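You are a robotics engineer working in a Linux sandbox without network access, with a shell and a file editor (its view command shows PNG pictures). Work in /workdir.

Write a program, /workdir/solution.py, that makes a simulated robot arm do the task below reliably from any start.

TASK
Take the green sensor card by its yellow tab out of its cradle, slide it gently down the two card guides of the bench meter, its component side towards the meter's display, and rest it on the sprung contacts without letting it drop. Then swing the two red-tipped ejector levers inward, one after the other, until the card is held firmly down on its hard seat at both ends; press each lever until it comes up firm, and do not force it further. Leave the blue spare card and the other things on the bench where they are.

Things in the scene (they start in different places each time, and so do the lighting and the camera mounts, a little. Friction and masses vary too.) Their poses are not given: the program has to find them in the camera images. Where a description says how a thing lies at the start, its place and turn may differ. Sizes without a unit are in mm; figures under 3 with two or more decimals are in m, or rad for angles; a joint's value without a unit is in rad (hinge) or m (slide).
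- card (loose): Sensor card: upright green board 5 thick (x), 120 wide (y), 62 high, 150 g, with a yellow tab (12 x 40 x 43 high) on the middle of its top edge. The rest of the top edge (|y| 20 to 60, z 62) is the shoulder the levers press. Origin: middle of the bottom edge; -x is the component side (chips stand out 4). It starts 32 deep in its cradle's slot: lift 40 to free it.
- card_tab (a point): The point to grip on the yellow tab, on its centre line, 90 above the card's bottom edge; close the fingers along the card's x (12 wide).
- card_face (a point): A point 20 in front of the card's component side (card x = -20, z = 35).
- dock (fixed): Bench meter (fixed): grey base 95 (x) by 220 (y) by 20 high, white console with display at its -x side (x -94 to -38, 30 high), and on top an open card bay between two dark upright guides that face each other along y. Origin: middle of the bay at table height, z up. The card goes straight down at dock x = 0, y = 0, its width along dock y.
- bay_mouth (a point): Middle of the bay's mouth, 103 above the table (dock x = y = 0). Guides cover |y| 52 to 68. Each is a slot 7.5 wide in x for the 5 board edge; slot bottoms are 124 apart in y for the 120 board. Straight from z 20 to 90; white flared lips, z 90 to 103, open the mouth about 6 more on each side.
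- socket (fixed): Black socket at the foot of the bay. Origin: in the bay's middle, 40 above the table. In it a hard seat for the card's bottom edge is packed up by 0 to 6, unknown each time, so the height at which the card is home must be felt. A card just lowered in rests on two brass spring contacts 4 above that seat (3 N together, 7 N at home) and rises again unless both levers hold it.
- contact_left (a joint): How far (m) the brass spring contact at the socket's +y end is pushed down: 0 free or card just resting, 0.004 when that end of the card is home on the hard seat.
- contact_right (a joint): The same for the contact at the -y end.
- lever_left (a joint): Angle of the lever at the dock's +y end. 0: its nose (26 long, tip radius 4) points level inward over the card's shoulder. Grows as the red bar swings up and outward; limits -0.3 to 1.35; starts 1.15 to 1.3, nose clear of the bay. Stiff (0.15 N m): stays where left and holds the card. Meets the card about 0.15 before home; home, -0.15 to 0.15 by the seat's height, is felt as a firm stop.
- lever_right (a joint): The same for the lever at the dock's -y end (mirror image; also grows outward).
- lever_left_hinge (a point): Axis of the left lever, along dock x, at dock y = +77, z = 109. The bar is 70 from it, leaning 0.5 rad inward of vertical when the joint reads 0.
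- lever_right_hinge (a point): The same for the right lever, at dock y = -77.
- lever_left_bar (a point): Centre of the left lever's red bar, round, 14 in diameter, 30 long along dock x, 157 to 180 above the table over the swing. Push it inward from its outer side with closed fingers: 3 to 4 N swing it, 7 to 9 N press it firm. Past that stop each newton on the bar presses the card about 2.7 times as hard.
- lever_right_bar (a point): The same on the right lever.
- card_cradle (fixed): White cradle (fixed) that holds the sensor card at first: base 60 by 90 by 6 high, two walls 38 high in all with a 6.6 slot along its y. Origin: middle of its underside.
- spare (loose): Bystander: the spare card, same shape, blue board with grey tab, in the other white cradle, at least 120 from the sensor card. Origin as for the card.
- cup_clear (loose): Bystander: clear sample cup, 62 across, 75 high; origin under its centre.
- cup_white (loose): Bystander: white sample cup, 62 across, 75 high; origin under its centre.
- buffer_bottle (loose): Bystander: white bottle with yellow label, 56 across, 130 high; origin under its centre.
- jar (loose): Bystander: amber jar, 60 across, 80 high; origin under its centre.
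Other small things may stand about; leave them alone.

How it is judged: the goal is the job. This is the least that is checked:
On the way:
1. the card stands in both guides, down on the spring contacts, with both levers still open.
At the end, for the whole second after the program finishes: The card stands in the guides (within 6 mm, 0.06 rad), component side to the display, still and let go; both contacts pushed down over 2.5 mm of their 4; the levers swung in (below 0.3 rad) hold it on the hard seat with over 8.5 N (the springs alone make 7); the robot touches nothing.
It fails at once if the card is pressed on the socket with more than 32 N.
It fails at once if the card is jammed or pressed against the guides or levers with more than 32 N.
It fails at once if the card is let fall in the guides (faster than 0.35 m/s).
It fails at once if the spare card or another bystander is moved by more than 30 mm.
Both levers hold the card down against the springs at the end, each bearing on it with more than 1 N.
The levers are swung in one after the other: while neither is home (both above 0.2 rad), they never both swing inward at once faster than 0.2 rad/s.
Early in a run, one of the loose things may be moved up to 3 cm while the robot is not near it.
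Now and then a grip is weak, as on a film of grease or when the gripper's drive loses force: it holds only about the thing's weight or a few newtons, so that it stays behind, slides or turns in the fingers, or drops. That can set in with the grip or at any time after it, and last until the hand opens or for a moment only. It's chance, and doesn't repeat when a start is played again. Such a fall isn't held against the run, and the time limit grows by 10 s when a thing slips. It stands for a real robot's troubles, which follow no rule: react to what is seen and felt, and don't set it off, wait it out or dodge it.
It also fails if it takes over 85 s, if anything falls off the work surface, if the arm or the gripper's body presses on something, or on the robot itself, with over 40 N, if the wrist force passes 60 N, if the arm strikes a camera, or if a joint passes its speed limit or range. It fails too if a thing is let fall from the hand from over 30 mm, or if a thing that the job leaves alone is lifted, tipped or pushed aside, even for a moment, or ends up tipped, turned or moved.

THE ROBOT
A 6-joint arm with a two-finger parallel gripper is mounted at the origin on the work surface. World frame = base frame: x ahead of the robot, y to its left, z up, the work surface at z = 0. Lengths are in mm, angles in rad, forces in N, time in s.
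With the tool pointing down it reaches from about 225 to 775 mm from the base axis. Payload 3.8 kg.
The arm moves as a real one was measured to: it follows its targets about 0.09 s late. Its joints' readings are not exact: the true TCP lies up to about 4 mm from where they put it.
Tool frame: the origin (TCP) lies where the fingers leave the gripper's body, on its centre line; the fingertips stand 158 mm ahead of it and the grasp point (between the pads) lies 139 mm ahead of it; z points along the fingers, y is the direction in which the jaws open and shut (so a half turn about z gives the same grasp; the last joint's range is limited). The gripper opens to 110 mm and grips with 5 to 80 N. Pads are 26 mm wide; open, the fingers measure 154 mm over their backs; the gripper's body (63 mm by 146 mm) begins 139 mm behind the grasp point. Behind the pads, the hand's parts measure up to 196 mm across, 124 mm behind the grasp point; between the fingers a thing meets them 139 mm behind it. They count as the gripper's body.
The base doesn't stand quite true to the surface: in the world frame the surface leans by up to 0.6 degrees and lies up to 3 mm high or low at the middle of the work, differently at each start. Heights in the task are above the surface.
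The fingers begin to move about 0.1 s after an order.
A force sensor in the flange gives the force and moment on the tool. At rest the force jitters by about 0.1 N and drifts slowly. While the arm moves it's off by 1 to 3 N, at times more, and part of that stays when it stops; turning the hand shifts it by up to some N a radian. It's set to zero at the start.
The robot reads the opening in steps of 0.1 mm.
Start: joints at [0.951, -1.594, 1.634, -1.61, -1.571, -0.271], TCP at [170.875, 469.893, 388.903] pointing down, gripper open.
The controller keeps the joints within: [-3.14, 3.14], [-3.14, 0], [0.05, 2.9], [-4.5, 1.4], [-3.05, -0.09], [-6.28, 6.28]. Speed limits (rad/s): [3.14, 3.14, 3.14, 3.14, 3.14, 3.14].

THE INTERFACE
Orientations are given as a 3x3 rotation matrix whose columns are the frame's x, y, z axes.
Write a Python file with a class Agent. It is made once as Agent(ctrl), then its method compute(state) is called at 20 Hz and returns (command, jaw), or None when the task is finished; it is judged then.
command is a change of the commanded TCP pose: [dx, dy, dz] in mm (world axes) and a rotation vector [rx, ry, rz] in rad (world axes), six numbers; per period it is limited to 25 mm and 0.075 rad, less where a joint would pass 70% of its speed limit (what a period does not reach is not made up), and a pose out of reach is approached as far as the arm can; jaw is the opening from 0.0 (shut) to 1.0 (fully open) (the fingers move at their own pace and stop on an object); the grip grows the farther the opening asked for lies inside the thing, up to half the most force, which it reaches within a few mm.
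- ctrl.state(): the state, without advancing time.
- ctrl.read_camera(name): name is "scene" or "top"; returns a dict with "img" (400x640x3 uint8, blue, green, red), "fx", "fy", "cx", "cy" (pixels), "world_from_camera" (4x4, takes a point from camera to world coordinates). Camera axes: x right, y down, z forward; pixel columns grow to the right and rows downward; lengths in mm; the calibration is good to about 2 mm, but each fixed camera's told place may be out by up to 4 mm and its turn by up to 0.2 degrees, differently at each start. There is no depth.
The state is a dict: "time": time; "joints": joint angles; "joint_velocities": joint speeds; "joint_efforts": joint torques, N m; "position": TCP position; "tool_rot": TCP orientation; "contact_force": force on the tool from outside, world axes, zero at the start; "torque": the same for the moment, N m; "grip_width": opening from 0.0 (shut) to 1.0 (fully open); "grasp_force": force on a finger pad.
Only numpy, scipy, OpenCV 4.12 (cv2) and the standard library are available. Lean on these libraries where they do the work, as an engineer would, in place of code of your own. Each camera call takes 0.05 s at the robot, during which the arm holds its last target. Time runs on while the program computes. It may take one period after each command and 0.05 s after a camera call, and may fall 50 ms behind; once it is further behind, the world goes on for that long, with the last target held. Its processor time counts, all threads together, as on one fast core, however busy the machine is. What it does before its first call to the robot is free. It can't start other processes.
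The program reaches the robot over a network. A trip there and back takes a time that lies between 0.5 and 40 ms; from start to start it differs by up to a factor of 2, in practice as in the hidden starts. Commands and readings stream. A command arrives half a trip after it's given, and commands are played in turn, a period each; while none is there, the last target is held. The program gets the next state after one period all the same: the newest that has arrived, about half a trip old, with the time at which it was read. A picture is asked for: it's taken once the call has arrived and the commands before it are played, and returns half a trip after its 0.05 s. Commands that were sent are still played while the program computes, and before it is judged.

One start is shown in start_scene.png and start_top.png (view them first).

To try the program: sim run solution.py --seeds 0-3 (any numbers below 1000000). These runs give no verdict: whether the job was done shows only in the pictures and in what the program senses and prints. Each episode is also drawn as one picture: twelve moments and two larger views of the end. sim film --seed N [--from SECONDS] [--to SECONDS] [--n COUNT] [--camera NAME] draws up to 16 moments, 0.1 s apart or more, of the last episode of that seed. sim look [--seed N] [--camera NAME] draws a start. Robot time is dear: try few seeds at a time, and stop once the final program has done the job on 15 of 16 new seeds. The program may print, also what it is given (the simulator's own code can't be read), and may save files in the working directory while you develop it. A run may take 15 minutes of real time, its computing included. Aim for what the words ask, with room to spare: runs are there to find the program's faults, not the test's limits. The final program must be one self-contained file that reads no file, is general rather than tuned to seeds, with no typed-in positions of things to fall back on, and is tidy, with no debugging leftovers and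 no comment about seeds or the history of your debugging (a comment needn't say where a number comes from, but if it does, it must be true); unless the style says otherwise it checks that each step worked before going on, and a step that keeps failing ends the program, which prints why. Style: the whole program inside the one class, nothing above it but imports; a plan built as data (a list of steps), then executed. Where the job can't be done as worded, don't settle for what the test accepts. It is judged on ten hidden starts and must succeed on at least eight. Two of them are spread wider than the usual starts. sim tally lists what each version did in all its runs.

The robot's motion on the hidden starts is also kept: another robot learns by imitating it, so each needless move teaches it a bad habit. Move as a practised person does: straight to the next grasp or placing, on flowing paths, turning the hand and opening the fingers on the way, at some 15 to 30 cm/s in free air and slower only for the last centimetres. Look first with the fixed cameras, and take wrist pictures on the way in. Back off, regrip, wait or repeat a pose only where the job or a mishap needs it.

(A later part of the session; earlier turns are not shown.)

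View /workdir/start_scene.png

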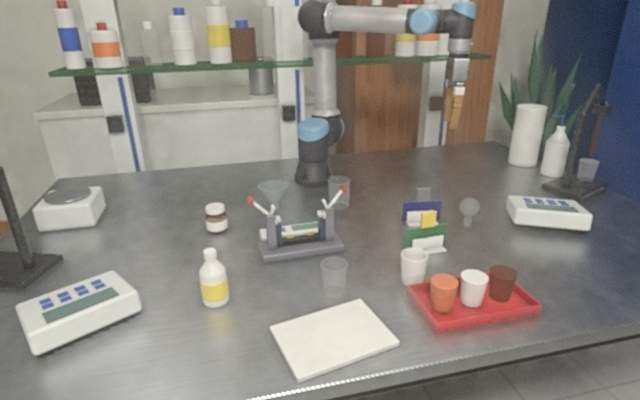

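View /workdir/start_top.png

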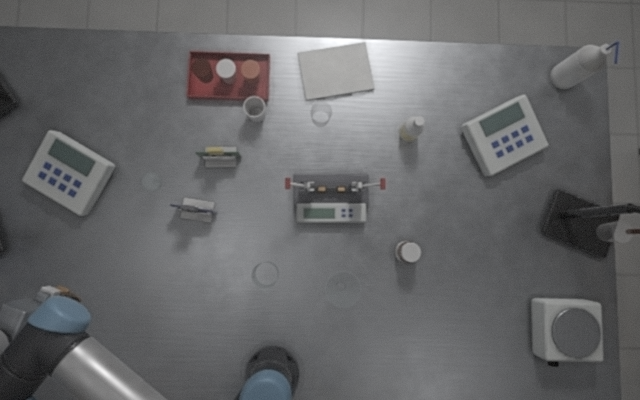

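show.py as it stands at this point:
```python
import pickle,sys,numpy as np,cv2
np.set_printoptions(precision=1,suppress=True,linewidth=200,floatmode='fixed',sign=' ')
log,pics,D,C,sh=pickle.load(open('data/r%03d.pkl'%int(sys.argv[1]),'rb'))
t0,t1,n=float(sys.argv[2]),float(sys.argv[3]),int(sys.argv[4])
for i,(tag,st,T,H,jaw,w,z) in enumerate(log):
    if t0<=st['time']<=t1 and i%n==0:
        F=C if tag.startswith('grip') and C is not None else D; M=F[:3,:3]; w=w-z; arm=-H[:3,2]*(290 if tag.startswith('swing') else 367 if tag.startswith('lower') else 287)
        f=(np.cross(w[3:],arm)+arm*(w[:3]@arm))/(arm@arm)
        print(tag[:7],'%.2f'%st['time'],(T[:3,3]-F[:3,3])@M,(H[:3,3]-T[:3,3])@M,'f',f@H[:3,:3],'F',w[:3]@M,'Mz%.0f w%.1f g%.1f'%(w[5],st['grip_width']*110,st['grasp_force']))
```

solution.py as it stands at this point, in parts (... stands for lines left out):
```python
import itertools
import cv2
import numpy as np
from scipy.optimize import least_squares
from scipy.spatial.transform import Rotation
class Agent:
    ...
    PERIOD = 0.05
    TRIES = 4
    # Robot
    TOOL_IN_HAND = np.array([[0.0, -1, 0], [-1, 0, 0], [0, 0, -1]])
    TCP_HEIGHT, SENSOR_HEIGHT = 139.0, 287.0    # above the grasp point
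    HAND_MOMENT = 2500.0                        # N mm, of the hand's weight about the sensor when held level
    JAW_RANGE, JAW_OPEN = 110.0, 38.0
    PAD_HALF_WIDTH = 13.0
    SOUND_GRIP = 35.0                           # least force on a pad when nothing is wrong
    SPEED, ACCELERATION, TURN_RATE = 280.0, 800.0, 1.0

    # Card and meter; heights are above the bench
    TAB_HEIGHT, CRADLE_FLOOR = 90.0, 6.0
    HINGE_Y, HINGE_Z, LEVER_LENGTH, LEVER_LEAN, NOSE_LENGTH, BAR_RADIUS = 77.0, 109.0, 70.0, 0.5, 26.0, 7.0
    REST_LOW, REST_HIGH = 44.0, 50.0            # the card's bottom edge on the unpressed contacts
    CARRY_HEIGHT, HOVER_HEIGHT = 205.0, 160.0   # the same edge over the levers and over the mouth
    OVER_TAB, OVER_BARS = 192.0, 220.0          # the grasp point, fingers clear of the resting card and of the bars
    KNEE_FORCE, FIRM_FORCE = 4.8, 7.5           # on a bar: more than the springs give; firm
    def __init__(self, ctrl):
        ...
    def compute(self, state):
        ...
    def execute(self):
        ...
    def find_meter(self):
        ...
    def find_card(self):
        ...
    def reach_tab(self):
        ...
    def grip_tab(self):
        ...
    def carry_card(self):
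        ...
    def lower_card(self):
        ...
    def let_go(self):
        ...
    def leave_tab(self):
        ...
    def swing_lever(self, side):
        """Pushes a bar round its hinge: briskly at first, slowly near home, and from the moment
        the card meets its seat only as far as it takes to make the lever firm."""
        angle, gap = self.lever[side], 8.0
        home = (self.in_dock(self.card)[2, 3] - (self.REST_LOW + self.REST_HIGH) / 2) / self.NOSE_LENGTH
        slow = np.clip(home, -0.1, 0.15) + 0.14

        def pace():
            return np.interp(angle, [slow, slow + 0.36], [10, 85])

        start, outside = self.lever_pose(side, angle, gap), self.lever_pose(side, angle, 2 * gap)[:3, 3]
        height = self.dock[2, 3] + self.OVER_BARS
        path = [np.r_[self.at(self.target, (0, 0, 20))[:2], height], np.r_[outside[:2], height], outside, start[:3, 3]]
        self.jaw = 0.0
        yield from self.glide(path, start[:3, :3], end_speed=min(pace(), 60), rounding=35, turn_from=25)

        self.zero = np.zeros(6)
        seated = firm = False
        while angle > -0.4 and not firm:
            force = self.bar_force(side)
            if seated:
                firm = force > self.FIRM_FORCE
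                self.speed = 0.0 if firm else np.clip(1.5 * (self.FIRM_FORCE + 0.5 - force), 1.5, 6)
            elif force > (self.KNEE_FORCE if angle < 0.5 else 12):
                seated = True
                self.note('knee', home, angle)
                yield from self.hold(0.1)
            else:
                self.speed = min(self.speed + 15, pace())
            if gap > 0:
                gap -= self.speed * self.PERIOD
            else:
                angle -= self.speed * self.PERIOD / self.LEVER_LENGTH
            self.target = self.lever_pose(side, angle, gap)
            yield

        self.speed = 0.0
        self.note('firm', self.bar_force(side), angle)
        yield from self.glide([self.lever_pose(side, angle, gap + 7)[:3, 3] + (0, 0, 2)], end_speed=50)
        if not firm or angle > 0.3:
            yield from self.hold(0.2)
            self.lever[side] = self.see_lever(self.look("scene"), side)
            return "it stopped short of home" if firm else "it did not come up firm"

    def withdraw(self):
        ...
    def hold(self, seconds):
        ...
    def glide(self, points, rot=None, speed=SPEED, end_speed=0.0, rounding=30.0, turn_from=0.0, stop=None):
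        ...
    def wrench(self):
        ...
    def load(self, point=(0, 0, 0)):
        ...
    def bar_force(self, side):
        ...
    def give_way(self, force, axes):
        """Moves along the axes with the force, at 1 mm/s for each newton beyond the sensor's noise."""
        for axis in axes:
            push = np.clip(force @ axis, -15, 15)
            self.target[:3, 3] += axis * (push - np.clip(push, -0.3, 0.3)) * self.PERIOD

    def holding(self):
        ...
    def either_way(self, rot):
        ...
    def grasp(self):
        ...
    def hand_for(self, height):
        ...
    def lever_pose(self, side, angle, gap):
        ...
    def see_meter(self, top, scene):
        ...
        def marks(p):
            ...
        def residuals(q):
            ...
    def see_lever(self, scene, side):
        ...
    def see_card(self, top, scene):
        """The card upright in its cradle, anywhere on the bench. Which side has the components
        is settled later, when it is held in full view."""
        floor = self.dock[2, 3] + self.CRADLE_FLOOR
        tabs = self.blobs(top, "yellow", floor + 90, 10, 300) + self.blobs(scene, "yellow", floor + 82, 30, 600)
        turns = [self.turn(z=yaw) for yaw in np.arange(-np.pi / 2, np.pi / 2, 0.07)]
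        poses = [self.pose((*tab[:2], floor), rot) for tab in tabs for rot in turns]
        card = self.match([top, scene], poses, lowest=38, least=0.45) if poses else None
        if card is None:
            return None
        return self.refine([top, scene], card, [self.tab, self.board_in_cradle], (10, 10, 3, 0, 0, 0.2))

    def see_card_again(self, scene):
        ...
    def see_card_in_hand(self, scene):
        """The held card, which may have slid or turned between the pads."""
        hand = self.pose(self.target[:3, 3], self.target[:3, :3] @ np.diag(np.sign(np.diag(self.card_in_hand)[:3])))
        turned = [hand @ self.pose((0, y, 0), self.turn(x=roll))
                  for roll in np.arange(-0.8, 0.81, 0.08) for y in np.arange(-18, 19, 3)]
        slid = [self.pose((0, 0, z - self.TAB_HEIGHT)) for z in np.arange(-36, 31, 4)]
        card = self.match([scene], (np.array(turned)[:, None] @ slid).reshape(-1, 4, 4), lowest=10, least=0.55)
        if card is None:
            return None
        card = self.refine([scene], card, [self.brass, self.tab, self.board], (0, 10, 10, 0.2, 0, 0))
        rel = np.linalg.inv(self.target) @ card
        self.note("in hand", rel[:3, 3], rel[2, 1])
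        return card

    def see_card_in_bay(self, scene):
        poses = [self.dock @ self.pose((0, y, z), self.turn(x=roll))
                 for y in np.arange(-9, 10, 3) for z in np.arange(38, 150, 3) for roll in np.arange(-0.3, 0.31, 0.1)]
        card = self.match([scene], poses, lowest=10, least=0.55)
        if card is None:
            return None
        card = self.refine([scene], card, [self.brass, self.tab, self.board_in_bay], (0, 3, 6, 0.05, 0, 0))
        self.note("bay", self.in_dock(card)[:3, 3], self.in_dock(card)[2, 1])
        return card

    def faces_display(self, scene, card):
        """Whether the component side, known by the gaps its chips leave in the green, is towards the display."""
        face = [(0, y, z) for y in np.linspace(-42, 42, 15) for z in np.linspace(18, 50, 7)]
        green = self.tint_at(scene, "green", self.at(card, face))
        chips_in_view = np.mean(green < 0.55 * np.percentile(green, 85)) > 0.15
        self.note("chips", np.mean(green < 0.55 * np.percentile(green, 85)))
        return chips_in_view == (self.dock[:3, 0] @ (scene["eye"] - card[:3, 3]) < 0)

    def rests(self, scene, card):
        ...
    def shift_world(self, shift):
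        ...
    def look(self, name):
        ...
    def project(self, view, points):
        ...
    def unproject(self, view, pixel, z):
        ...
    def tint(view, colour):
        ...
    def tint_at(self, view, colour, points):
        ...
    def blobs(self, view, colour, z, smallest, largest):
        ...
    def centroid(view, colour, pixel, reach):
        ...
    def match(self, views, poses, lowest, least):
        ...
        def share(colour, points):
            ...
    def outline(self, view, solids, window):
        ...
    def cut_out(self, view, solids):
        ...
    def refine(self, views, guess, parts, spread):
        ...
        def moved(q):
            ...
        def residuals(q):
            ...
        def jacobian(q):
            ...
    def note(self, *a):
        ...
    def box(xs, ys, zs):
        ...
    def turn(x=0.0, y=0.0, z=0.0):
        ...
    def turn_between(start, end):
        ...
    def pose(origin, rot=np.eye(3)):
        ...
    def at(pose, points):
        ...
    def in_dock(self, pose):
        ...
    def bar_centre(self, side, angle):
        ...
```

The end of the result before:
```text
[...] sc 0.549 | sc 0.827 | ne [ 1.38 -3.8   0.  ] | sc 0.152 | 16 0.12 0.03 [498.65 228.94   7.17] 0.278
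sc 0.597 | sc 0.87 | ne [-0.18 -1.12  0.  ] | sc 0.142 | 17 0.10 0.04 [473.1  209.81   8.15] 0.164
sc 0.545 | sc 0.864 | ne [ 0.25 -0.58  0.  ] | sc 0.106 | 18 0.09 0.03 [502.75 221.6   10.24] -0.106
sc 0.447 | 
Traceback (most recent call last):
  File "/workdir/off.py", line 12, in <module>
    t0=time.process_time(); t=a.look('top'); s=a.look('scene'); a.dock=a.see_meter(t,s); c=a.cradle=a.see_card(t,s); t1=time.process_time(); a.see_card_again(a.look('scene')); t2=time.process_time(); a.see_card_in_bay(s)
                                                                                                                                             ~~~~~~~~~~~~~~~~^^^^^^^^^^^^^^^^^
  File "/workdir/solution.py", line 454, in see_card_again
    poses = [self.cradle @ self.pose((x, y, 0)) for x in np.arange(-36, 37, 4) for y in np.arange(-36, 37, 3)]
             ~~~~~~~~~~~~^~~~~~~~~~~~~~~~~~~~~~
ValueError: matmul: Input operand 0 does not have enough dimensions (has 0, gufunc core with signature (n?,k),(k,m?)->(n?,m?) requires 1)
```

```bash
cd /workdir; python3 - <<'E'
s=open('solution.py').read()
def rep(a,b):
    global s
    assert s.count(a)==1,a
    s=s.replace(a,b)
rep("lowest=38, least=0.45) if poses","lowest=38, least=0.3) if poses")
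rep('''        """Moves along the axes with the force, at 1 mm/s for each newton beyond the sensor's noise."""
        for axis in axes:
            push = np.clip(force @ axis, -15, 15)
            self.target[:3, 3] += axis * (push - np.clip(push, -0.3, 0.3)) * self.PERIOD
''','''        """Drifts with the force along the axes, and with the moment about the vertical."""
        def beyond(reading, noise, most):
            return np.clip(reading, -most, most) - np.clip(reading, -noise, noise)

        for axis in axes:
            self.target[:3, 3] += axis * beyond(force @ axis, 0.3, 15) * self.SLIDE_GAIN * self.PERIOD
        twist = beyond((self.wrench() - self.zero)[5], 25, 500) * self.TWIST_GAIN * self.PERIOD
        self.target[:3, :3] = self.turn(z=twist) @ self.target[:3, :3]
''')
rep("""280.0, 800.0, 1.0
""","""280.0, 800.0, 1.0
    SLIDE_GAIN, TWIST_GAIN = 1.0, 2e-4          # giving way: mm/s per N, rad/s per N mm
""")
open('solution.py','w').write(s)
E
python3 off.py | tail -n +20
```

```text
sc 0.447 | sc 0.564 | ne [ 1.01 -3.53  0.  ] | sc 0.073 | 19 0.11 0.04 [391.31 281.34   5.44] 0.737
sc 0.571 | sc 0.841 | ne [ 1.43 -0.26  0.  ] | sc 0.143 | 20 0.09 0.05 [571.68  52.17   5.94] -0.500
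sc 0.53 | sc 0.767 | ne [ 0.31 -0.8   0.  ] | sc 0.115 | 21 0.09 0.02 [541.38 208.12   8.69] 0.052
sc 0.605 | sc 0.829 | ne [ 0.33 -1.14  0.  ] | sc 0.151 | 22 0.09 0.03 [487.14 251.16   7.07] 0.141
sc 0.547 | sc 0.773 | ne [ 0.71 -0.69  0.  ] | sc 0.178 | 23 0.10 0.04 [424.14 118.62   8.11] -0.337
sc 0.821 | in [  0.     4.88 -93.38] 0.023 | ch 0.0 | sc 0.008 | sc 0.713 | ba [  0.     2.52 155.59] -0.008 | sc 0.841 | ba [ 0.   -1.81 49.52] 0.003 | ch 0.0 | True 0.05 0.04
sc 0.889 | in [  0.     2.12 -89.35] 0.006 | ch 0.0 | sc 0.042 | sc 0.632 | ba [  0.    -0.86 159.63] -0.035 | sc 0.861 | ba [ 0.    2.27 45.85] 0.016 | ch 0.0 | True 0.05 0.06
sc 0.817 | in [  0.     2.53 -90.65] 0.004 | ch 0.0 | sc 0.005 | sc 0.652 | ba [  0.     0.15 157.62] -0.027 | sc 0.807 | ba [ 0.    0.04 45.45] -0.014 | ch 0.0 | True 0.08 0.05
sc 0.926 | in [  0.     2.56 -91.39] -0.007 | ch 0.0 | sc 0.012 | sc 0.691 | ba [  0.     2.11 157.88] -0.019 | sc 0.831 | ba [ 0.   -0.41 43.56] -0.002 | ch 0.0 | True 0.06 0.07
sc 0.802 | in [  0.     2.6  -90.09] 0.006 | ch 0.0 | sc 0.005 | sc 0.623 | ba [  0.     0.66 159.06] -0.01 | sc 0.862 | ba [ 0.   -0.92 46.11] -0.006 | ch 0.0 | True 0.07 0.08
sc 0.88 | in [  0.     2.09 -92.03] 0.026 | ch 0.0 | sc 0.001 | sc 0.701 | ba [ -0.     2.21 157.17] 0.04 | sc 0.888 | ba [-0.   -1.01 47.68] -0.0 | ch 0.0 | True 0.08 0.09
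sc 0.811 | in [  0.     2.92 -89.99] 0.022 | ch 0.0 | sc 0.054 | sc 0.608 | ba [ -0.     3.24 158.64] 0.024 | sc 0.804 | ba [-0.    1.29 43.57] 0.02 | ch 0.0 | True 0.07 0.07
sc 0.839 | in [  0.    -0.43 -90.4 ] 0.007 | ch 0.0 | sc 0.044 | sc 0.687 | ba [  0.     1.84 157.77] 0.034 | sc 0.611 | ba [ 0.    0.78 44.48] 0.005 | ch 0.0 | True 0.05 0.08
sc 0.854 | in [  0.     2.04 -91.22] 0.008 | ch 0.0 | sc 0.041 | sc 0.706 | ba [  0.     3.25 157.41] 0.031 | sc 0.83 | ba [ 0.    1.21 44.48] -0.002 | ch 0.0 | True 0.07 0.08
sc 0.851 | in [  0.     3.16 -92.74] 0.024 | ch 0.0 | sc 0.016 | sc 0.709 | ba [  0.     4.23 156.66] 0.041 | sc 0.821 | ba [ 0.    2.   47.91] 0.021 | ch 0.0 | True 0.07 0.07
sc 0.846 | in [ -0.    -1.19 -90.64] 0.005 | ch 0.0 | sc 0.052 | sc 0.657 | ba [ -0.     1.78 158.28] 0.038 | sc 0.57 | ba [ 0.    2.64 45.25] 0.015 | ch 0.019 | True 0.06 0.08
sc 0.836 | in [  0.     2.16 -91.22] 0.01 | ch 0.0 | sc 0.001 | sc 0.676 | ba [  0.     0.38 157.51] -0.02 | sc 0.734 | ba [ 0.    0.43 43.38] 0.001 | ch 0.0 | True 0.08 0.07
sc 0.796 | in [ -0.     4.17 -90.37] 0.008 | ch 0.0 | sc 0.075 | sc 0.62 | ba [  0.     6.38 158.38] 0.035 | sc 0.804 | ba [ 0.   0.2 47.8] -0.004 | ch 0.0 | True 0.05 0.08
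sc 0.832 | in [  0.     4.09 -91.6 ] 0.013 | ch 0.067 | sc 0.018 | sc 0.654 | ba [  0.     0.84 156.85] -0.047 | sc 0.831 | ba [ 0.    0.   48.67] 0.005 | ch 0.0 | True 0.06 0.08
sc 0.802 | in [ -0.     3.07 -93.76] 0.021 | ch 0.0 | sc 0.001 | sc 0.662 | ba [ -0.     3.97 155.59] 0.039 | sc 0.849 | ba [-0.    1.15 42.63] 0.016 | ch 0.0 | True 0.05 0.07
sc 0.893 | in [ -0.     2.36 -91.67] 0.002 | ch 0.0 | sc 0.006 | sc 0.712 | ba [ -0.     4.63 156.9 ] 0.044 | sc 0.842 | ba [ 0.    0.16 47.11] -0.003 | ch 0.0 | True 0.06 0.07
sc 0.856 | in [ -0.     1.89 -90.86] 0.013 | ch 0.0 | sc 0.034 | sc 0.656 | ba [ -0.     4.05 158.23] 0.042 | sc 0.82 | ba [-0.   -0.56 47.68] 0.003 | ch 0.0 | True 0.07 0.07
sc 0.77 | in [  0.     2.15 -90.44] -0.005 | ch 0.0 | carry True
sc 0.762 | in [  0.     3.78 -90.39] 0.02 | ch 0.419 | turn False
```

```bash
cd /workdir; python3 - <<'E'
s=open('solution.py').read()
s=s.replace("least=0.55","least=0.42").replace("lowest=38, least=0.45","lowest=38, least=0.4").replace("85)) > 0.15","85)) > 0.22").replace("np.clip(home, -0.1, 0.15) + 0.14","np.clip(home, -0.13, 0.15) + 0.2")
open('solution.py','w').write(s)
E
cat > fault_tail.py <<'E'

Dev=Agent
class Agent(Dev):
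    done=False
    def __init__(s,c):
        Dev.__init__(s,c)
        if MODE=='repress':
            s.plan+=[('swing again L',s.again,(1,),'finish',False),('swing again R',s.again,(-1,),'finish',False),s.plan[-1]]
    def again(s,side):
        s.step='swing again'; return (yield from s.swing_lever(side))
    def grasp(s):
        g=Dev.grasp(s)
        return g@s.pose((0,5,17),s.turn(x=.3)) if MODE=='slid' else g
    def grip_tab(s):
        r=yield from Dev.grip_tab(s)
        if MODE=='slid': s.card_in_hand=s.pose((0,0,-90))
        if MODE=='flip': s.card_in_hand=s.card_in_hand@s.pose((0,0,0),s.turn(z=np.pi))
        return r
    def grasp_high(s): pass
    def lower_card(s):
        if not s.done:
            if MODE=='offset': s.done=True; s.card_in_hand=s.card_in_hand@s.pose((4.5,3.5,0))
            if MODE=='late': s.done=True; s.card_in_hand=s.card_in_hand@s.pose((0,0,14))
        return (yield from Dev.lower_card(s))
    def compute(s,st):
        r=Dev.compute(s,st)
        if r is None: return r
        if not s.done and s.card_in_hand is not None:
            c=s.in_dock(s.hand@s.card_in_hand)[:3,3]
            if (MODE=='dropbay' and s.step.startswith('lower') and c[2]<97) or (MODE=='drop' and c[2]>200 and np.hypot(*c[:2])<280): s.done=True; s.n=3
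        if getattr(s,'n',0)>0: s.n-=1; return r[0],16/110
        return r
E
k=20; for m in repress slid flip offset late dropbay; do (cat solution.py dev_tail.py; echo "MODE='$m'"; cat fault_tail.py) > fault_$m.py; echo == $m; sim run fault_$m.py --seeds $k | grep -v "printed\|^1 run"; k=$((k+1)); done
```

```text
== repress
seed 20: ran (28.94 s)
  peaks (forces smoothed over 0.04 s; joint_speed as a share of its limit): {'wrist_N': 8.42, 'joint_speed': 0.38}
    0.0 score 0.566 | 2.7 score 0.835 | 2.7 near [ 2.26 -0.    0.  ] | 4.0 felt 0.104 | 6.0 score 0.822 | 6.0 in hand [  0.     2.85 -90.35] 0.007 | 6.0 chips 0.0 | 10.2 down [ 1.7   0.02 45.02] | 10.2 score 0.839 | 10.2 bay [ 0.    1.11 43.82] 0.022 | 10.2 chips 0.0 | 10.6 score 0.805 | 10.6 bay [ 0.    0.73 45.89] 0.015 | 10.6 chips 0.0 | 14.6 knee -0.043 0.03 | 14.8 firm 7.558 0.029 | 19.3 knee -0.043 -0.062 | 19.5 firm 7.715 -0.062 | 23.1 knee -0.043 0.029 | 23.3 firm 8.405 0.029 | 25.9 knee -0.043 -0.056 | 26.4 firm 7.752 -0.061 | The card is in the meter and both levers are firm.
    saved 2283 levers [ 0.07 -0.04]
seed 20 drawn, picture: /workdir/pics/film_43_20.png
== slid
seed 21: ran (22.47 s)
  peaks (forces smoothed over 0.04 s; joint_speed as a share of its limit): {'wrist_N': 8.18, 'joint_speed': 0.35}
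    0.0 score 0.528 | 2.2 score 0.746 | 2.2 near [ 0.38 -0.84  0.  ] | 3.5 felt -0.03 | 6.1 score 0.771 | 6.1 in hand [   0.    -35.77 -102.3 ] -0.294 | 6.1 chips 0.0 | 10.0 down [ 1.41 -1.2  44.82] | 10.0 score 0.851 | 10.0 bay [-0.   -0.32 43.37] -0.001 | 10.0 chips 0.0 | 10.4 score 0.858 | 10.4 bay [-0.   -0.59 45.7 ] -0.007 | 10.4 chips 0.0 | 15.1 knee -0.05 -0.078 | 15.3 firm 7.801 -0.078 | 19.6 knee -0.05 -0.035 | 19.9 firm 7.773 -0.038 | The card is in the meter and both levers are firm.
    saved 28733 levers [-0.01 -0.04]
seed 21 drawn, picture: /workdir/pics/film_44_21.png
== flip
seed 22: ran (14.02 s)
  peaks (forces smoothed over 0.04 s; joint_speed as a share of its limit): {'wrist_N': 5.14, 'joint_speed': 0.41}
    0.0 score 0.601 | 2.0 score 0.838 | 2.0 near [ 1.23 -1.9   0.  ] | 3.3 felt 0.152 | 7.5 score 0.771 | 7.5 in hand [  0.     1.31 -90.83] -0.001 | 7.5 chips 0.486 | 10.9 score 0.043 | Could not carry the card: it cannot be seen in the hand. Going back to: find the card.
    11.3 score 0.0 | 11.3 score 0.149 | Could not find the card: it stands neither in a cradle nor in the bay. Going back to: find the card.
    11.8 score 0.001 | 11.8 score 0.152 | Could not find the card: it stands neither in a cradle nor in the bay. Going back to: find the card.
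    12.2 score 0.001 | 12.2 score 0.15 | Could not find the card: it stands neither in a cradle nor in the bay. Going back to: find the card.
    12.6 score 0.0 | 12.6 score 0.151 | Giving up, could not find the card: it stands neither in a cradle nor in the bay.
    saved 49886 levers [1.28 1.22]
seed 22 drawn, picture: /workdir/pics/film_45_22.png
== offset
seed 23: ran (24.51 s, 0.05 s of it while the program computed)
  peaks (forces smoothed over 0.04 s; joint_speed as a share of its limit): {'wrist_N': 8.46, 'joint_speed': 0.31}
    0.0 score 0.543 | 2.2 score 0.76 | 2.2 near [ 2.14 -1.19  0.  ] | 3.7 felt 0.622 | 5.7 score 0.906 | 5.7 in hand [  0.    -0.7  -90.76] 0.011 | 5.7 chips 0.0 | 10.8 down [ 3.99  0.74 42.02] | 10.8 score 0.866 | 10.8 bay [ 0.   -0.31 42.69] 0.016 | 10.8 chips 0.0 | 11.2 score 0.854 | 11.2 bay [ 0.   -0.45 45.08] 0.011 | 11.2 chips 0.0 | 16.2 knee -0.074 -0.137 | 16.5 firm 7.623 -0.139 | 21.5 knee -0.074 -0.175 | 21.9 firm 7.701 -0.179 | The card is in the meter and both levers are firm.
    saved 85648 levers [-0.13 -0.13]
seed 23 drawn, picture: /workdir/pics/film_46_23.png
== late
seed 24: ran (22.29 s)
  peaks (forces smoothed over 0.04 s; joint_speed as a share of its limit): {'wrist_N': 10.43, 'joint_speed': 0.3}
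    0.0 score 0.61 | 2.6 score 0.872 | 2.6 near [ 1.13 -1.47  0.  ] | 4.2 felt 3.247 | 6.6 score 0.839 | 6.6 in hand [  0.     4.22 -90.61] 0.025 | 6.6 chips 0.0 | 9.9 down [ 0.55  0.   57.83] | 9.9 score 0.874 | 9.9 bay [ 0.   -0.83 43.38] -0.005 | 9.9 chips 0.0 | 10.4 score 0.83 | 10.4 bay [ 0.   -0.37 47.23] 0.01 | 10.4 chips 0.0 | 15.1 knee 0.009 -0.04 | 15.5 firm 7.728 -0.045 | 19.2 knee 0.009 0.083 | 19.7 firm 7.822 0.077 | The card is in the meter and both levers are firm.
    saved 59624 levers [0.02 0.06]
seed 24 drawn, picture: /workdir/pics/film_47_24.png
== dropbay
seed 25: ran (20.79 s)
  peaks (forces smoothed over 0.04 s; joint_speed as a share of its limit): {'wrist_N': 9.62, 'joint_speed': 0.38}
    0.0 score 0.538 | 2.5 score 0.723 | 2.5 near [ 1.27 -3.78  0.  ] | 4.1 felt 3.199 | 6.9 score 0.794 | 6.9 in hand [  0.     4.81 -92.78] 0.016 | 6.9 chips 0.0 | 8.7 down [-0.   -0.   86.72] | 9.1 score 0.854 | 9.1 bay [ 0.    0.22 47.1 ] -0.015 | 9.1 chips 0.0 | 13.3 knee 0.004 -0.016 | 13.7 firm 7.773 -0.02 | 17.8 knee 0.004 0.019 | 18.2 firm 7.696 0.014 | The card is in the meter and both levers are firm.
    saved 22440 levers [0.02 0.01]
seed 25 drawn, picture: /workdir/pics/film_48_25.png
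```

View /workdir/pics/film_45_22.png

View /workdir/pics/film_44_21.png

```bash
cd /workdir; python3 show.py 49886 7.3 11.3 3; echo; python3 show.py 2283 13.4 15.3 2; echo; python3 show.py 2283 22.3 23.7 1; echo;  python3 show.py 2283 25.2 26.6 1; echo; python3 show.py 2283 12 13.4 2
```

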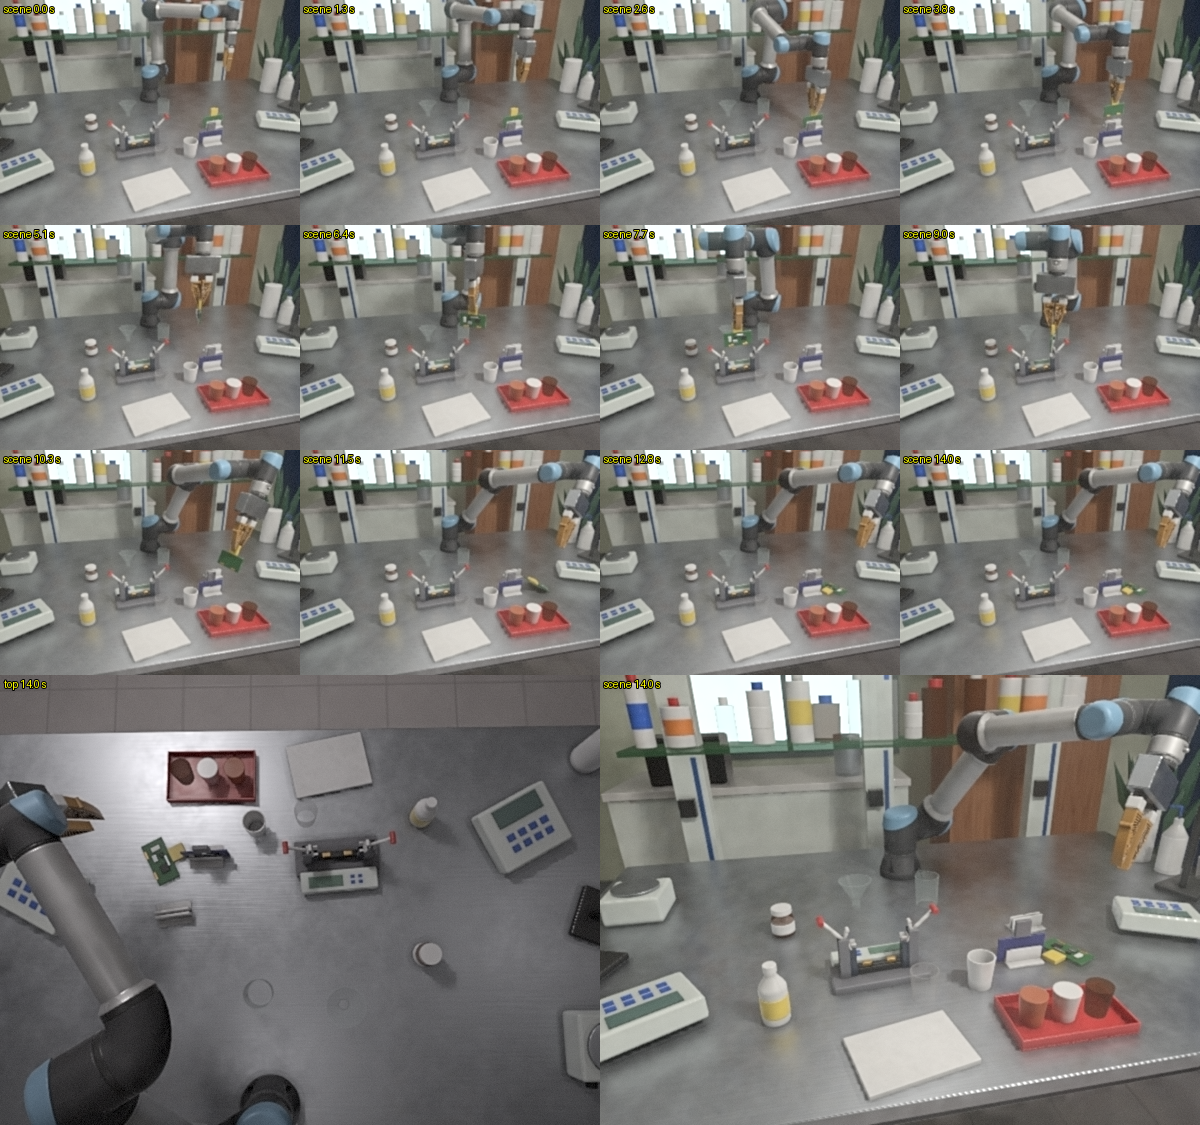

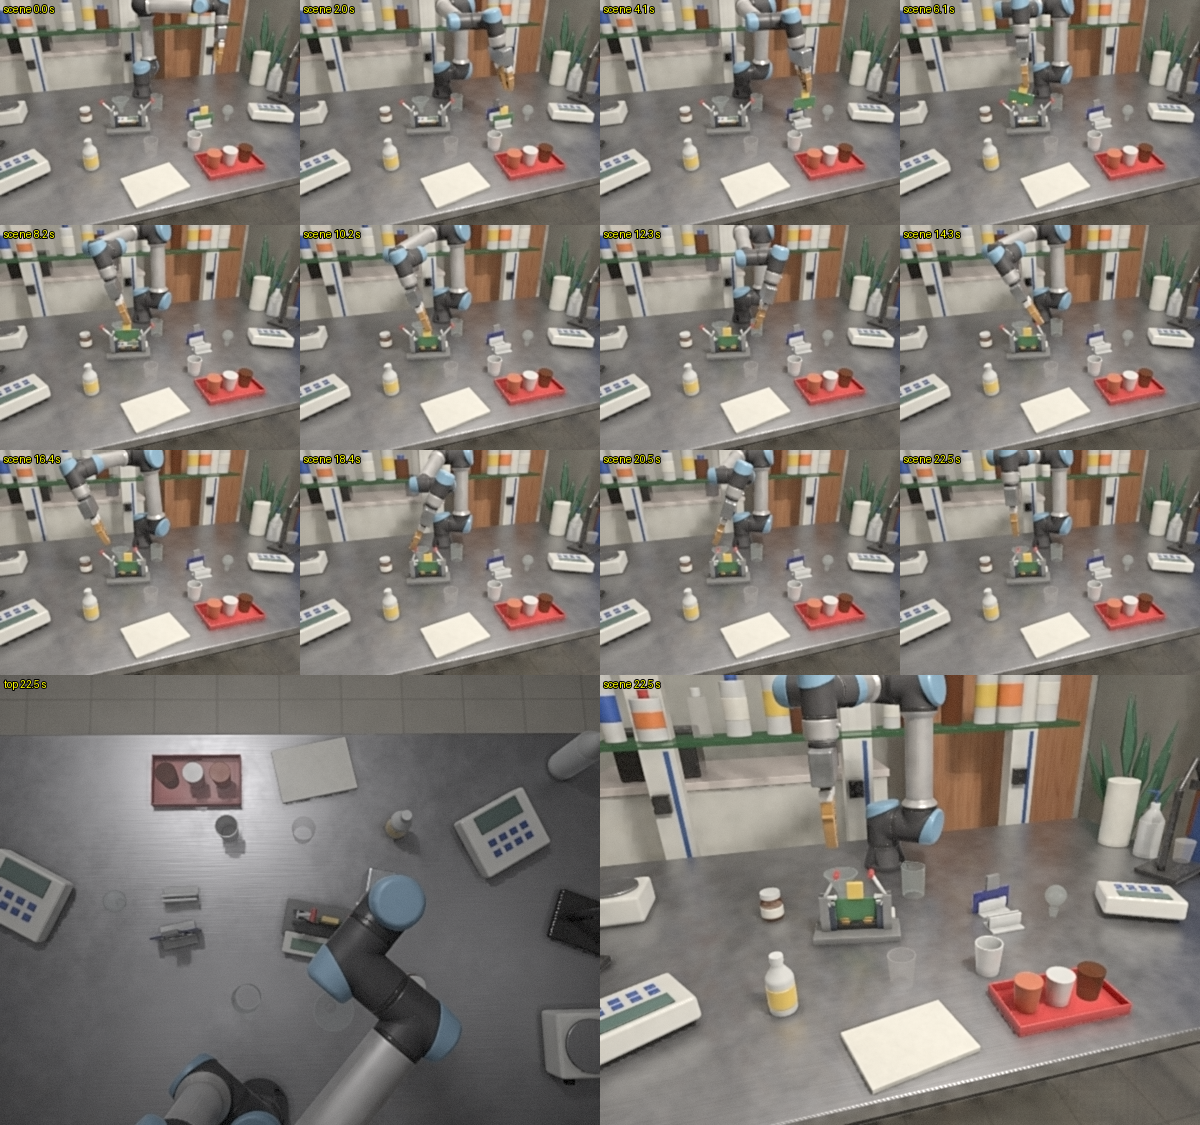

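```text
carry t 7.44 [   0.0    0.0  250.0] [-0.3  0.1  2.1] f [-0.2 -0.0 -2.2] F [ 2.1  3.7 -2.2] Mz-111 w9.8 g40.0
carry t 7.67 [  0.0  -0.5 250.3] [-0.1  0.5 -0.6] f [-0.2 -0.2 -0.5] F [ 2.3  3.4 -0.5] Mz-112 w9.8 g40.0
carry t 7.83 [  0.0  -0.5 250.4] [-0.1  0.2 -0.3] f [-0.1 -0.1  1.0] F [ 2.1  4.6  1.0] Mz-117 w9.8 g40.0
carry t 7.97 [  0.0  -0.6 250.4] [-0.1  0.1 -0.2] f [-0.2 -0.1 -0.0] F [ 2.6  4.2 -0.0] Mz-114 w9.8 g40.0
carry t 8.12 [ -0.0  -0.6 250.4] [-0.1  0.0 -0.2] f [-0.1 -0.2  0.8] F [ 2.2  4.3  0.8] Mz-103 w9.8 g40.0
carry t 8.28 [ -0.0  -0.6 250.4] [-0.1  0.0 -0.2] f [-0.2 -0.1  0.6] F [ 2.4  4.4  0.6] Mz-108 w9.8 g40.0
carry t 8.43 [ -0.0  -0.7 250.5] [-0.1  0.1 -0.2] f [-0.1 -0.1 -0.6] F [-0.1  3.7 -0.6] Mz-90 w9.8 g40.0
carry t 8.57 [  0.0  -0.7 250.5] [-0.0  0.1 -0.2] f [-0.2 -0.1 -0.2] F [ 0.9  3.5 -0.2] Mz-100 w9.8 g40.0
carry t 8.72 [ -0.0  -0.7 250.5] [ 0.8  1.5 -0.2] f [ 3.5  0.1  1.1] F [-2.4 -0.9  1.1] Mz-76 w9.8 g40.0
carry t 8.88 [ -0.0  -0.8 250.5] [16.6 29.6 -0.2] f [-0.1  0.1  1.4] F [ 2.3  2.8  1.3] Mz-74 w9.8 g40.0
carry t 9.03 [ -0.0  -0.8 250.5] [34.2 65.8 -0.2] f [-0.2  0.1 -0.4] F [ 1.5  3.5 -0.7] Mz-51 w9.8 g40.0
carry t 9.18 [ -0.0  -0.8 250.5] [ 49.6 102.9  -0.3] f [-0.4  0.1 -0.4] F [ 0.7  5.9 -1.0] Mz-82 w9.8 g40.0
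carry t 9.32 [ -0.0  -0.8 250.6] [ 62.9 140.7  -0.2] f [-0.5  0.0  0.5] F [ 1.7  3.1 -0.0] Mz-44 w9.8 g40.0
carry t 9.47 [ -0.0  -0.9 250.6] [ 74.0 179.4  -0.3] f [-0.5  0.1  1.2] F [ 1.5  2.8  0.6] Mz-61 w9.8 g40.0
carry t 9.62 [  0.0  -0.9 250.6] [ 82.9 218.7  -0.2] f [-0.6  0.1 -0.4] F [ 1.3  2.0 -0.8] Mz-48 w9.8 g40.0
carry t 9.78 [ -0.0  -0.9 250.6] [ 89.7 258.6  -0.3] f [-0.6  0.0  0.2] F [ 0.9  1.8 -0.2] Mz-41 w9.8 g40.0
carry t 9.93 [ -0.0  -0.9 250.6] [ 94.3 299.1  -0.2] f [-0.8  0.1 -1.1] F [ 0.9  2.3 -1.7] Mz-37 w9.8 g40.0
carry t 10.07 [ -0.0  -1.0 250.6] [ 96.7 339.9  -0.3] f [-0.8  0.1 -0.2] F [ 2.3  1.3 -0.5] Mz-19 w9.8 g40.0
carry t 10.22 [  0.0  -1.0 250.7] [ 96.9 381.2  -0.3] f [-0.9  0.1  0.4] F [ 2.0  4.9 -1.3] Mz-20 w9.8 g40.0
carry t 10.38 [ -0.0  -1.0 250.7] [ 94.9 422.7  -0.3] f [-0.9  0.1 -1.4] F [ 0.4  0.9 -1.8] Mz-7 w9.8 g40.0
carry t 10.53 [ -0.0  -1.1 250.7] [ 90.6 465.2  -0.3] f [-1.1  0.1  0.2] F [ 0.2  1.2 -0.2] Mz-7 w9.8 g40.0
carry t 10.68 [ -0.0  -1.3 250.8] [ 83.6 509.1  -0.3] f [-0.9  0.2 -1.2] F [ 0.5  2.1 -2.2] Mz22 w9.8 g40.0
carry t 10.82 [ -0.0  -1.3 250.8] [ 75.2 546.9  -0.6] f [-3.8  0.2  2.6] F [-1.8  5.3 -0.0] Mz9 w9.8 g40.0
find th 11.06 [ -0.0  -1.3 250.8] [ 74.9 549.4  -0.3] f [-1.2 -0.0 -0.0] F [ 0.2  1.2 -0.6] Mz-23 w9.8 g40.0
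find th 11.21 [ -0.0  -1.3 250.8] [ 75.0 549.2  -0.1] f [-0.3  0.0  1.5] F [ 0.1  1.4  1.0] Mz-19 w33.1 g0.0

swing t 13.44 [   0.0   71.7  189.9] [-0.1  5.2  0.7] f [-0.7  1.5  2.7] F [-2.2 -1.8  2.1] Mz112 w0.4 g0.9
swing t 13.54 [ -0.0  70.0 189.4] [-0.1  3.4  0.8] f [-1.0  2.1  2.3] F [-2.9  0.5  2.9] Mz139 w0.4 g1.1
swing t 13.64 [ -0.0  68.7 188.9] [-0.1  2.6  0.7] f [-1.1  2.5  2.7] F [-3.6  0.3  3.3] Mz168 w0.4 g1.2
swing t 13.74 [   0.0   67.8  188.6] [-0.1  2.1  0.6] f [-1.1  2.7  3.1] F [-2.6  0.0  3.6] Mz174 w0.4 g1.3
swing t 13.84 [   0.0   66.8  188.2] [-0.1  1.9  0.6] f [-1.2  2.9  2.6] F [-2.7  0.7  3.4] Mz181 w0.4 g1.4
swing t 13.94 [ -0.0  65.9 187.9] [-0.1  1.9  0.7] f [-1.3  3.0  3.1] F [-3.4  0.4  3.8] Mz197 w0.4 g1.4
swing t 14.04 [   0.0   65.0  187.5] [-0.1  1.9  0.7] f [-1.3  3.1  3.2] F [-3.1  0.2  3.7] Mz214 w0.4 g1.5
swing t 14.14 [   0.0   64.1  187.1] [-0.0  1.9  0.8] f [-1.3  3.2  3.4] F [-2.8  0.5  4.2] Mz200 w0.4 g1.5
swing t 14.24 [ -0.0  63.2 186.7] [-0.1  1.9  0.8] f [-1.5  3.4  4.1] F [-3.5  0.3  4.9] Mz224 w0.4 g1.6
swing t 14.34 [ -0.0  62.2 186.3] [-0.0  1.8  0.9] f [-1.3  3.5  4.2] F [-2.4  1.0  5.3] Mz178 w0.4 g1.6
swing t 14.44 [ -0.0  61.3 185.8] [-0.0  1.9  0.9] f [-1.2  3.5  4.7] F [-2.5  0.8  5.8] Mz179 w0.4 g1.7
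swing t 14.54 [   0.0   60.5  185.4] [ 0.0  1.8  0.9] f [-1.2  4.2  4.5] F [-2.4  0.8  5.5] Mz177 w0.4 g2.0
swing t 14.64 [   0.0   60.5  185.4] [ 0.0  1.0  0.6] f [-1.5  6.0  5.9] F [-3.2  1.4  7.4] Mz227 w0.4 g2.8
swing t 14.74 [ -0.0  60.4 185.4] [ 0.1  0.6  0.4] f [-1.6  7.2  6.7] F [-3.1  2.4  9.0] Mz244 w0.4 g3.3
swing t 14.84 [ -0.0  60.9 185.8] [ 0.1  0.1 -0.0] f [-1.5  7.3  6.4] F [-3.1  2.7  8.8] Mz233 w0.4 g3.4
swing t 14.94 [ -0.0  64.6 189.0] [ 0.1 -3.5 -3.2] f [-1.4  6.7  6.0] F [-3.1  2.2  8.1] Mz221 w0.4 g3.1
swing t 15.04 [   0.0   65.4  193.9] [-0.0 -3.3 -7.2] f [-0.3 -0.7  3.2] F [-1.3 -2.7  2.2] Mz53 w0.4 g0.0
swing t 15.14 [   0.0   59.6  204.7] [ -0.1   5.7 -14.6] f [-0.3  0.2  2.7] F [-2.3 -2.4  1.8] Mz68 w0.4 g0.0
swing t 15.24 [   0.0   44.5  216.1] [ -0.2  19.5 -19.2] f [-0.3  0.1  1.9] F [-2.0 -2.1  1.0] Mz65 w0.4 g0.0

swing a 22.33 [ -0.0  66.6 188.5] [-0.0  1.5  0.8] f [-0.3 -0.2  2.9] F [-2.1 -1.7  2.4] Mz48 w0.4 g0.0
swing a 22.38 [   0.0   66.2  188.3] [-0.0  1.5  0.8] f [-0.3 -0.2  3.2] F [-2.0 -1.8  2.6] Mz57 w0.4 g0.0
swing a 22.43 [ -0.0  65.7 188.1] [-0.0  1.5  0.8] f [-0.3 -0.2  3.0] F [-2.2 -2.3  2.2] Mz55 w0.4 g0.0
swing a 22.48 [ -0.0  65.3 187.8] [-0.0  1.5  0.8] f [-0.3 -0.2  3.1] F [-1.9 -1.9  2.5] Mz49 w0.4 g0.0
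swing a 22.53 [ -0.0  64.8 187.6] [-0.0  1.5  0.8] f [-0.3 -0.2  3.3] F [-2.1 -1.9  2.7] Mz57 w0.4 g0.0
swing a 22.58 [ -0.0  64.4 187.3] [-0.0  1.5  0.8] f [-0.3 -0.2  3.6] F [-1.6 -1.9  3.0] Mz50 w0.4 g0.0
swing a 22.63 [   0.0   64.0  187.1] [-0.0  1.5  0.8] f [-0.3 -0.2  2.9] F [-1.5 -1.6  2.4] Mz57 w0.4 g0.0
swing a 22.68 [ -0.0  63.5 186.9] [-0.0  1.5  0.8] f [-0.2 -0.2  2.9] F [-1.7 -1.8  2.3] Mz45 w0.4 g0.0
swing a 22.73 [ -0.0  63.1 186.6] [ 0.0  1.5  0.8] f [-0.3 -0.2  3.1] F [-2.0 -2.1  2.4] Mz57 w0.4 g0.0
swing a 22.78 [ -0.0  62.6 186.4] [ 0.0  1.5  0.8] f [-0.3 -0.2  3.5] F [-1.2 -2.4  2.7] Mz62 w0.4 g0.0
swing a 22.83 [   0.0   62.2  186.2] [-0.0  1.5  0.7] f [-0.3 -0.2  3.0] F [-1.4 -2.3  2.2] Mz61 w0.4 g0.0
swing a 22.88 [   0.0   61.7  186.0] [-0.0  1.6  0.7] f [-0.3 -0.2  3.2] F [-1.0 -2.4  2.3] Mz53 w0.4 g0.0
swing a 22.93 [ -0.0  61.3 185.8] [ 0.0  1.6  0.8] f [-0.2 -0.2  3.1] F [-1.4 -2.0  2.5] Mz48 w0.4 g0.0
swing a 22.98 [ -0.0  60.8 185.6] [-0.0  1.6  0.8] f [-0.3  1.1  3.2] F [-1.8 -0.9  3.1] Mz65 w0.4 g0.6
swing a 23.03 [ -0.0  60.4 185.3] [ 0.0  1.8  0.8] f [-0.5  4.3  3.3] F [-1.7  1.5  4.6] Mz93 w0.4 g2.0
swing a 23.08 [ -0.0  60.4 185.3] [ 0.0  1.5  0.7] f [-0.6  5.6  3.5] F [-1.7  2.2  5.2] Mz123 w0.4 g2.6
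swing a 23.13 [ -0.0  60.4 185.3] [ 0.0  1.1  0.5] f [-0.7  6.8  4.0] F [-1.7  2.8  6.1] Mz137 w0.4 g3.1
swing a 23.18 [ -0.0  60.4 185.3] [ 0.1  0.9  0.4] f [-0.8  7.7  4.6] F [-1.9  3.3  7.0] Mz158 w0.4 g3.6
swing a 23.23 [ -0.0  60.4 185.3] [ 0.1  0.7  0.3] f [-0.9  8.1  5.0] F [-2.0  3.4  7.6] Mz166 w0.4 g3.7
swing a 23.28 [ -0.0  60.8 185.8] [ 0.1  0.2 -0.1] f [-0.8  8.2  4.9] F [-1.9  3.5  7.5] Mz159 w0.4 g3.8
swing a 23.33 [ -0.0  62.2 187.0] [ 0.1 -1.2 -1.3] f [-0.8  8.3  4.8] F [-1.8  3.8  7.5] Mz146 w0.4 g3.8
swing a 23.38 [ -0.0  64.5 189.0] [ 0.1 -3.4 -3.3] f [-0.7  7.5  4.5] F [-1.9  3.0  6.8] Mz133 w0.4 g3.5
swing a 23.43 [   0.0   66.5  190.7] [ 0.0 -5.1 -4.7] f [-0.3  3.5  2.9] F [-1.6  0.5  3.5] Mz83 w0.4 g1.7
swing a 23.48 [   0.0   65.4  194.0] [-0.1 -3.2 -7.3] f [-0.3 -0.7  2.8] F [-1.5 -2.8  1.7] Mz63 w0.4 g0.0
swing a 23.53 [   0.0   63.3  198.8] [ -0.1   0.4 -10.6] f [-0.3 -0.3  3.1] F [-1.9 -2.9  1.9] Mz66 w0.4 g0.0
swing a 23.58 [ -0.0  59.4 204.9] [ -0.1   5.9 -14.8] f [-0.3  0.2  2.3] F [-2.1 -1.9  1.6] Mz69 w0.4 g0.0
swing a 23.63 [   0.0   53.0  211.3] [ -0.1  12.4 -18.4] f [-0.3 -0.0  1.6] F [-2.0 -1.4  1.1] Mz70 w0.4 g0.0
swing a 23.68 [   0.0   43.9  216.3] [ -0.2  20.0 -19.3] f [-0.2  0.1  0.9] F [-2.0 -1.0  0.4] Mz54 w0.4 g0.0

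swing a 25.23 [  0.0 -60.9 185.6] [-0.0 -1.5  0.8] f [ 0.1  0.3 -1.0] F [-1.6  1.0 -1.7] Mz-9 w0.4 g0.0
swing a 25.28 [  0.0 -60.5 185.4] [-0.0 -1.5  0.8] f [ 0.1  0.2 -1.4] F [-1.0  0.6 -1.9] Mz-9 w0.4 g0.0
swing a 25.33 [ -0.0 -60.0 185.1] [ 0.0 -1.5  0.8] f [ 0.1  0.2 -2.0] F [-1.1  0.5 -2.6] Mz-2 w0.4 g0.0
swing a 25.38 [  0.0 -59.6 184.9] [-0.0 -1.5  0.8] f [ 0.1  0.2 -1.7] F [-1.5  0.0 -1.9] Mz5 w0.4 g0.0
swing a 25.43 [  0.0 -59.2 184.6] [ 0.0 -1.5  0.8] f [ 0.1  0.2 -2.3] F [-1.8 -0.4 -2.4] Mz5 w0.4 g0.0
swing a 25.48 [ -0.0 -58.7 184.4] [-0.0 -1.5  0.8] f [ 0.1  0.2 -1.8] F [-1.6 -0.1 -1.9] Mz9 w0.4 g0.0
swing a 25.53 [  0.0 -58.3 184.2] [-0.0 -1.5  0.8] f [ 0.1  0.2 -1.7] F [-1.7  0.5 -2.2] Mz3 w0.4 g0.0
swing a 25.58 [ -0.0 -57.8 183.9] [-0.0 -1.5  0.8] f [ 0.1  0.2 -2.1] F [-1.9  0.1 -2.5] Mz14 w0.4 g0.0
swing a 25.63 [  0.0 -57.4 183.7] [-0.0 -1.5  0.8] f [ 0.1  0.2 -2.2] F [-1.9 -0.3 -2.4] Mz9 w0.4 g0.0
swing a 25.68 [  0.0 -57.0 183.5] [ 0.0 -1.5  0.9] f [ 0.1  0.2 -2.5] F [-1.9 -0.1 -2.8] Mz13 w0.4 g0.0
swing a 25.73 [ -0.0 -56.5 183.2] [-0.0 -1.5  0.8] f [ 0.1  0.2 -2.2] F [-1.6  0.1 -2.5] Mz17 w0.4 g0.0
swing a 25.78 [  0.0 -56.1 183.0] [-0.0 -1.6  0.8] f [ 0.1  0.2 -2.0] F [-1.4 -0.2 -2.1] Mz10 w0.4 g0.0
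swing a 25.83 [  0.0 -55.7 182.7] [ 0.0 -1.6  0.9] f [ 0.1 -2.0 -2.1] F [-1.3 -2.0 -1.3] Mz9 w0.4 g1.0
swing a 25.88 [  0.0 -55.2 182.5] [ 0.0 -1.8  1.1] f [ 0.0 -4.3 -2.7] F [-1.4 -4.0 -0.9] Mz-13 w0.4 g2.0
swing a 25.93 [  0.0 -55.2 182.5] [ 0.0 -1.5  1.0] f [-0.1 -5.2 -2.1] F [-1.6 -4.9  0.2] Mz-9 w0.4 g2.4
swing a 25.98 [  0.0 -55.2 182.5] [-0.0 -1.2  0.9] f [-0.1 -6.2 -2.3] F [-1.8 -5.6  0.4] Mz-10 w0.4 g2.9
swing a 26.03 [  0.0 -55.2 182.5] [ 0.0 -0.9  0.8] f [-0.2 -7.0 -2.3] F [-1.7 -6.5  1.0] Mz-32 w0.4 g3.2
swing a 26.08 [  0.0 -55.2 182.4] [ 0.0 -0.9  0.7] f [-0.2 -7.2 -2.4] F [-2.1 -6.5  0.8] Mz-28 w0.4 g3.3
swing a 26.13 [ -0.0 -55.1 182.4] [ 0.0 -0.9  0.7] f [-0.2 -7.3 -2.4] F [-2.2 -6.5  0.8] Mz-25 w0.4 g3.4
swing a 26.18 [  0.0 -55.0 182.3] [ 0.0 -1.0  0.8] f [-0.2 -7.4 -2.5] F [-2.2 -6.7  0.8] Mz-25 w0.4 g3.4
swing a 26.23 [  0.0 -55.0 182.3] [ 0.0 -1.0  0.8] f [-0.2 -7.5 -2.1] F [-2.4 -6.8  1.4] Mz-26 w0.4 g3.4
swing a 26.28 [  0.0 -54.9 182.3] [ 0.0 -1.1  0.9] f [-0.2 -7.6 -2.2] F [-2.2 -6.7  1.2] Mz-33 w0.4 g3.5
swing a 26.33 [  0.0 -54.9 182.3] [ 0.0 -1.0  0.9] f [-0.2 -7.8 -2.4] F [-2.0 -7.0  1.1] Mz-36 w0.4 g3.6
swing a 26.38 [  0.0 -55.4 182.7] [ 0.0 -0.5  0.4] f [-0.3 -7.9 -2.0] F [-2.2 -6.9  1.5] Mz-37 w0.4 g3.6
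swing a 26.43 [  0.0 -56.8 183.9] [ 0.0  1.0 -0.9] f [-0.3 -8.0 -1.9] F [-2.0 -6.9  1.6] Mz-43 w0.4 g3.7
swing a 26.48 [  0.0 -59.1 185.9] [-0.0  3.2 -2.8] f [-0.2 -7.5 -2.3] F [-2.0 -6.7  1.0] Mz-31 w0.4 g3.5
swing a 26.53 [ -0.0 -61.1 187.6] [-0.0  5.0 -4.3] f [ 0.0 -4.4 -2.9] F [-1.7 -4.4 -0.9] Mz-7 w0.4 g2.1
finish 26.58 [  0.0 -59.4 190.7] [-0.1  2.7 -6.9] f [ 0.1 -0.0 -2.6] F [-2.1 -0.7 -2.6] Mz5 w0.4 g0.3

swing t 12.04 [   0.0  160.0  186.8] [  0.4 -13.7  27.4] f [ 0.0  0.9  2.5] F [-0.4  1.6  2.2] Mz-13 w0.4 g0.0
swing t 12.14 [   0.0  159.0  168.3] [ 0.4 -2.0 32.8] f [ 0.1  0.7  1.6] F [ 1.0  2.5  0.9] Mz-10 w0.4 g0.0
swing t 12.24 [   0.0  155.5  158.2] [  0.1   4.3  23.2] f [-0.0  0.8  0.9] F [-0.1  1.6  0.5] Mz-19 w0.4 g0.0
swing t 12.34 [   0.0  148.8  158.6] [-0.2  9.5  6.8] f [-0.0  0.6 -2.4] F [-1.8 -0.3 -2.4] Mz-1 w0.4 g0.0
swing t 12.44 [   0.0  141.5  163.6] [-0.3 12.2 -5.2] f [-0.1  0.6 -1.9] F [-3.4  1.4 -2.4] Mz-12 w0.4 g0.0
swing t 12.54 [ -0.0 134.5 170.5] [ -0.3  12.4 -11.2] f [ 0.1  2.2 -2.9] F [-2.1  2.9 -3.9] Mz12 w0.4 g1.0
swing t 12.64 [   0.0  126.7  176.5] [ -0.2  14.0 -11.5] f [-1.1  5.0  2.4] F [-3.0  5.5  1.2] Mz-91 w0.4 g2.2
swing t 12.74 [ -0.0 118.3 181.6] [-0.2 14.7 -9.7] f [-1.5  4.0  0.6] F [-3.3  3.8  0.1] Mz-72 w0.4 g1.9
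swing t 12.84 [ -0.0 109.4 185.6] [-0.2 15.4 -8.0] f [-0.7  2.9 -0.8] F [-1.8  2.6 -0.8] Mz5 w0.4 g1.3
swing t 12.94 [ -0.0 100.1 188.5] [-0.3 16.1 -6.2] f [-0.6  2.3  0.8] F [-2.6  1.7  0.9] Mz9 w0.4 g1.0
swing t 13.04 [ -0.0  90.7 190.3] [-0.3 16.5 -4.3] f [-0.5  2.2  0.1] F [-1.1  2.8  0.6] Mz47 w0.4 g1.0
swing t 13.14 [ -0.0  83.3 190.9] [-0.3 14.7 -2.3] f [-0.6  2.2  0.2] F [-3.6  2.0  0.7] Mz69 w0.4 g1.0
swing t 13.24 [ -0.0  77.9 190.9] [-0.2 11.0 -0.8] f [-0.7  1.7  3.0] F [-2.4  0.0  3.2] Mz88 w0.4 g1.0
swing t 13.34 [ -0.0  74.1 190.6] [-0.1  7.8  0.1] f [-0.6  1.7  1.3] F [-3.3 -0.1  1.3] Mz89 w0.4 g1.0
```

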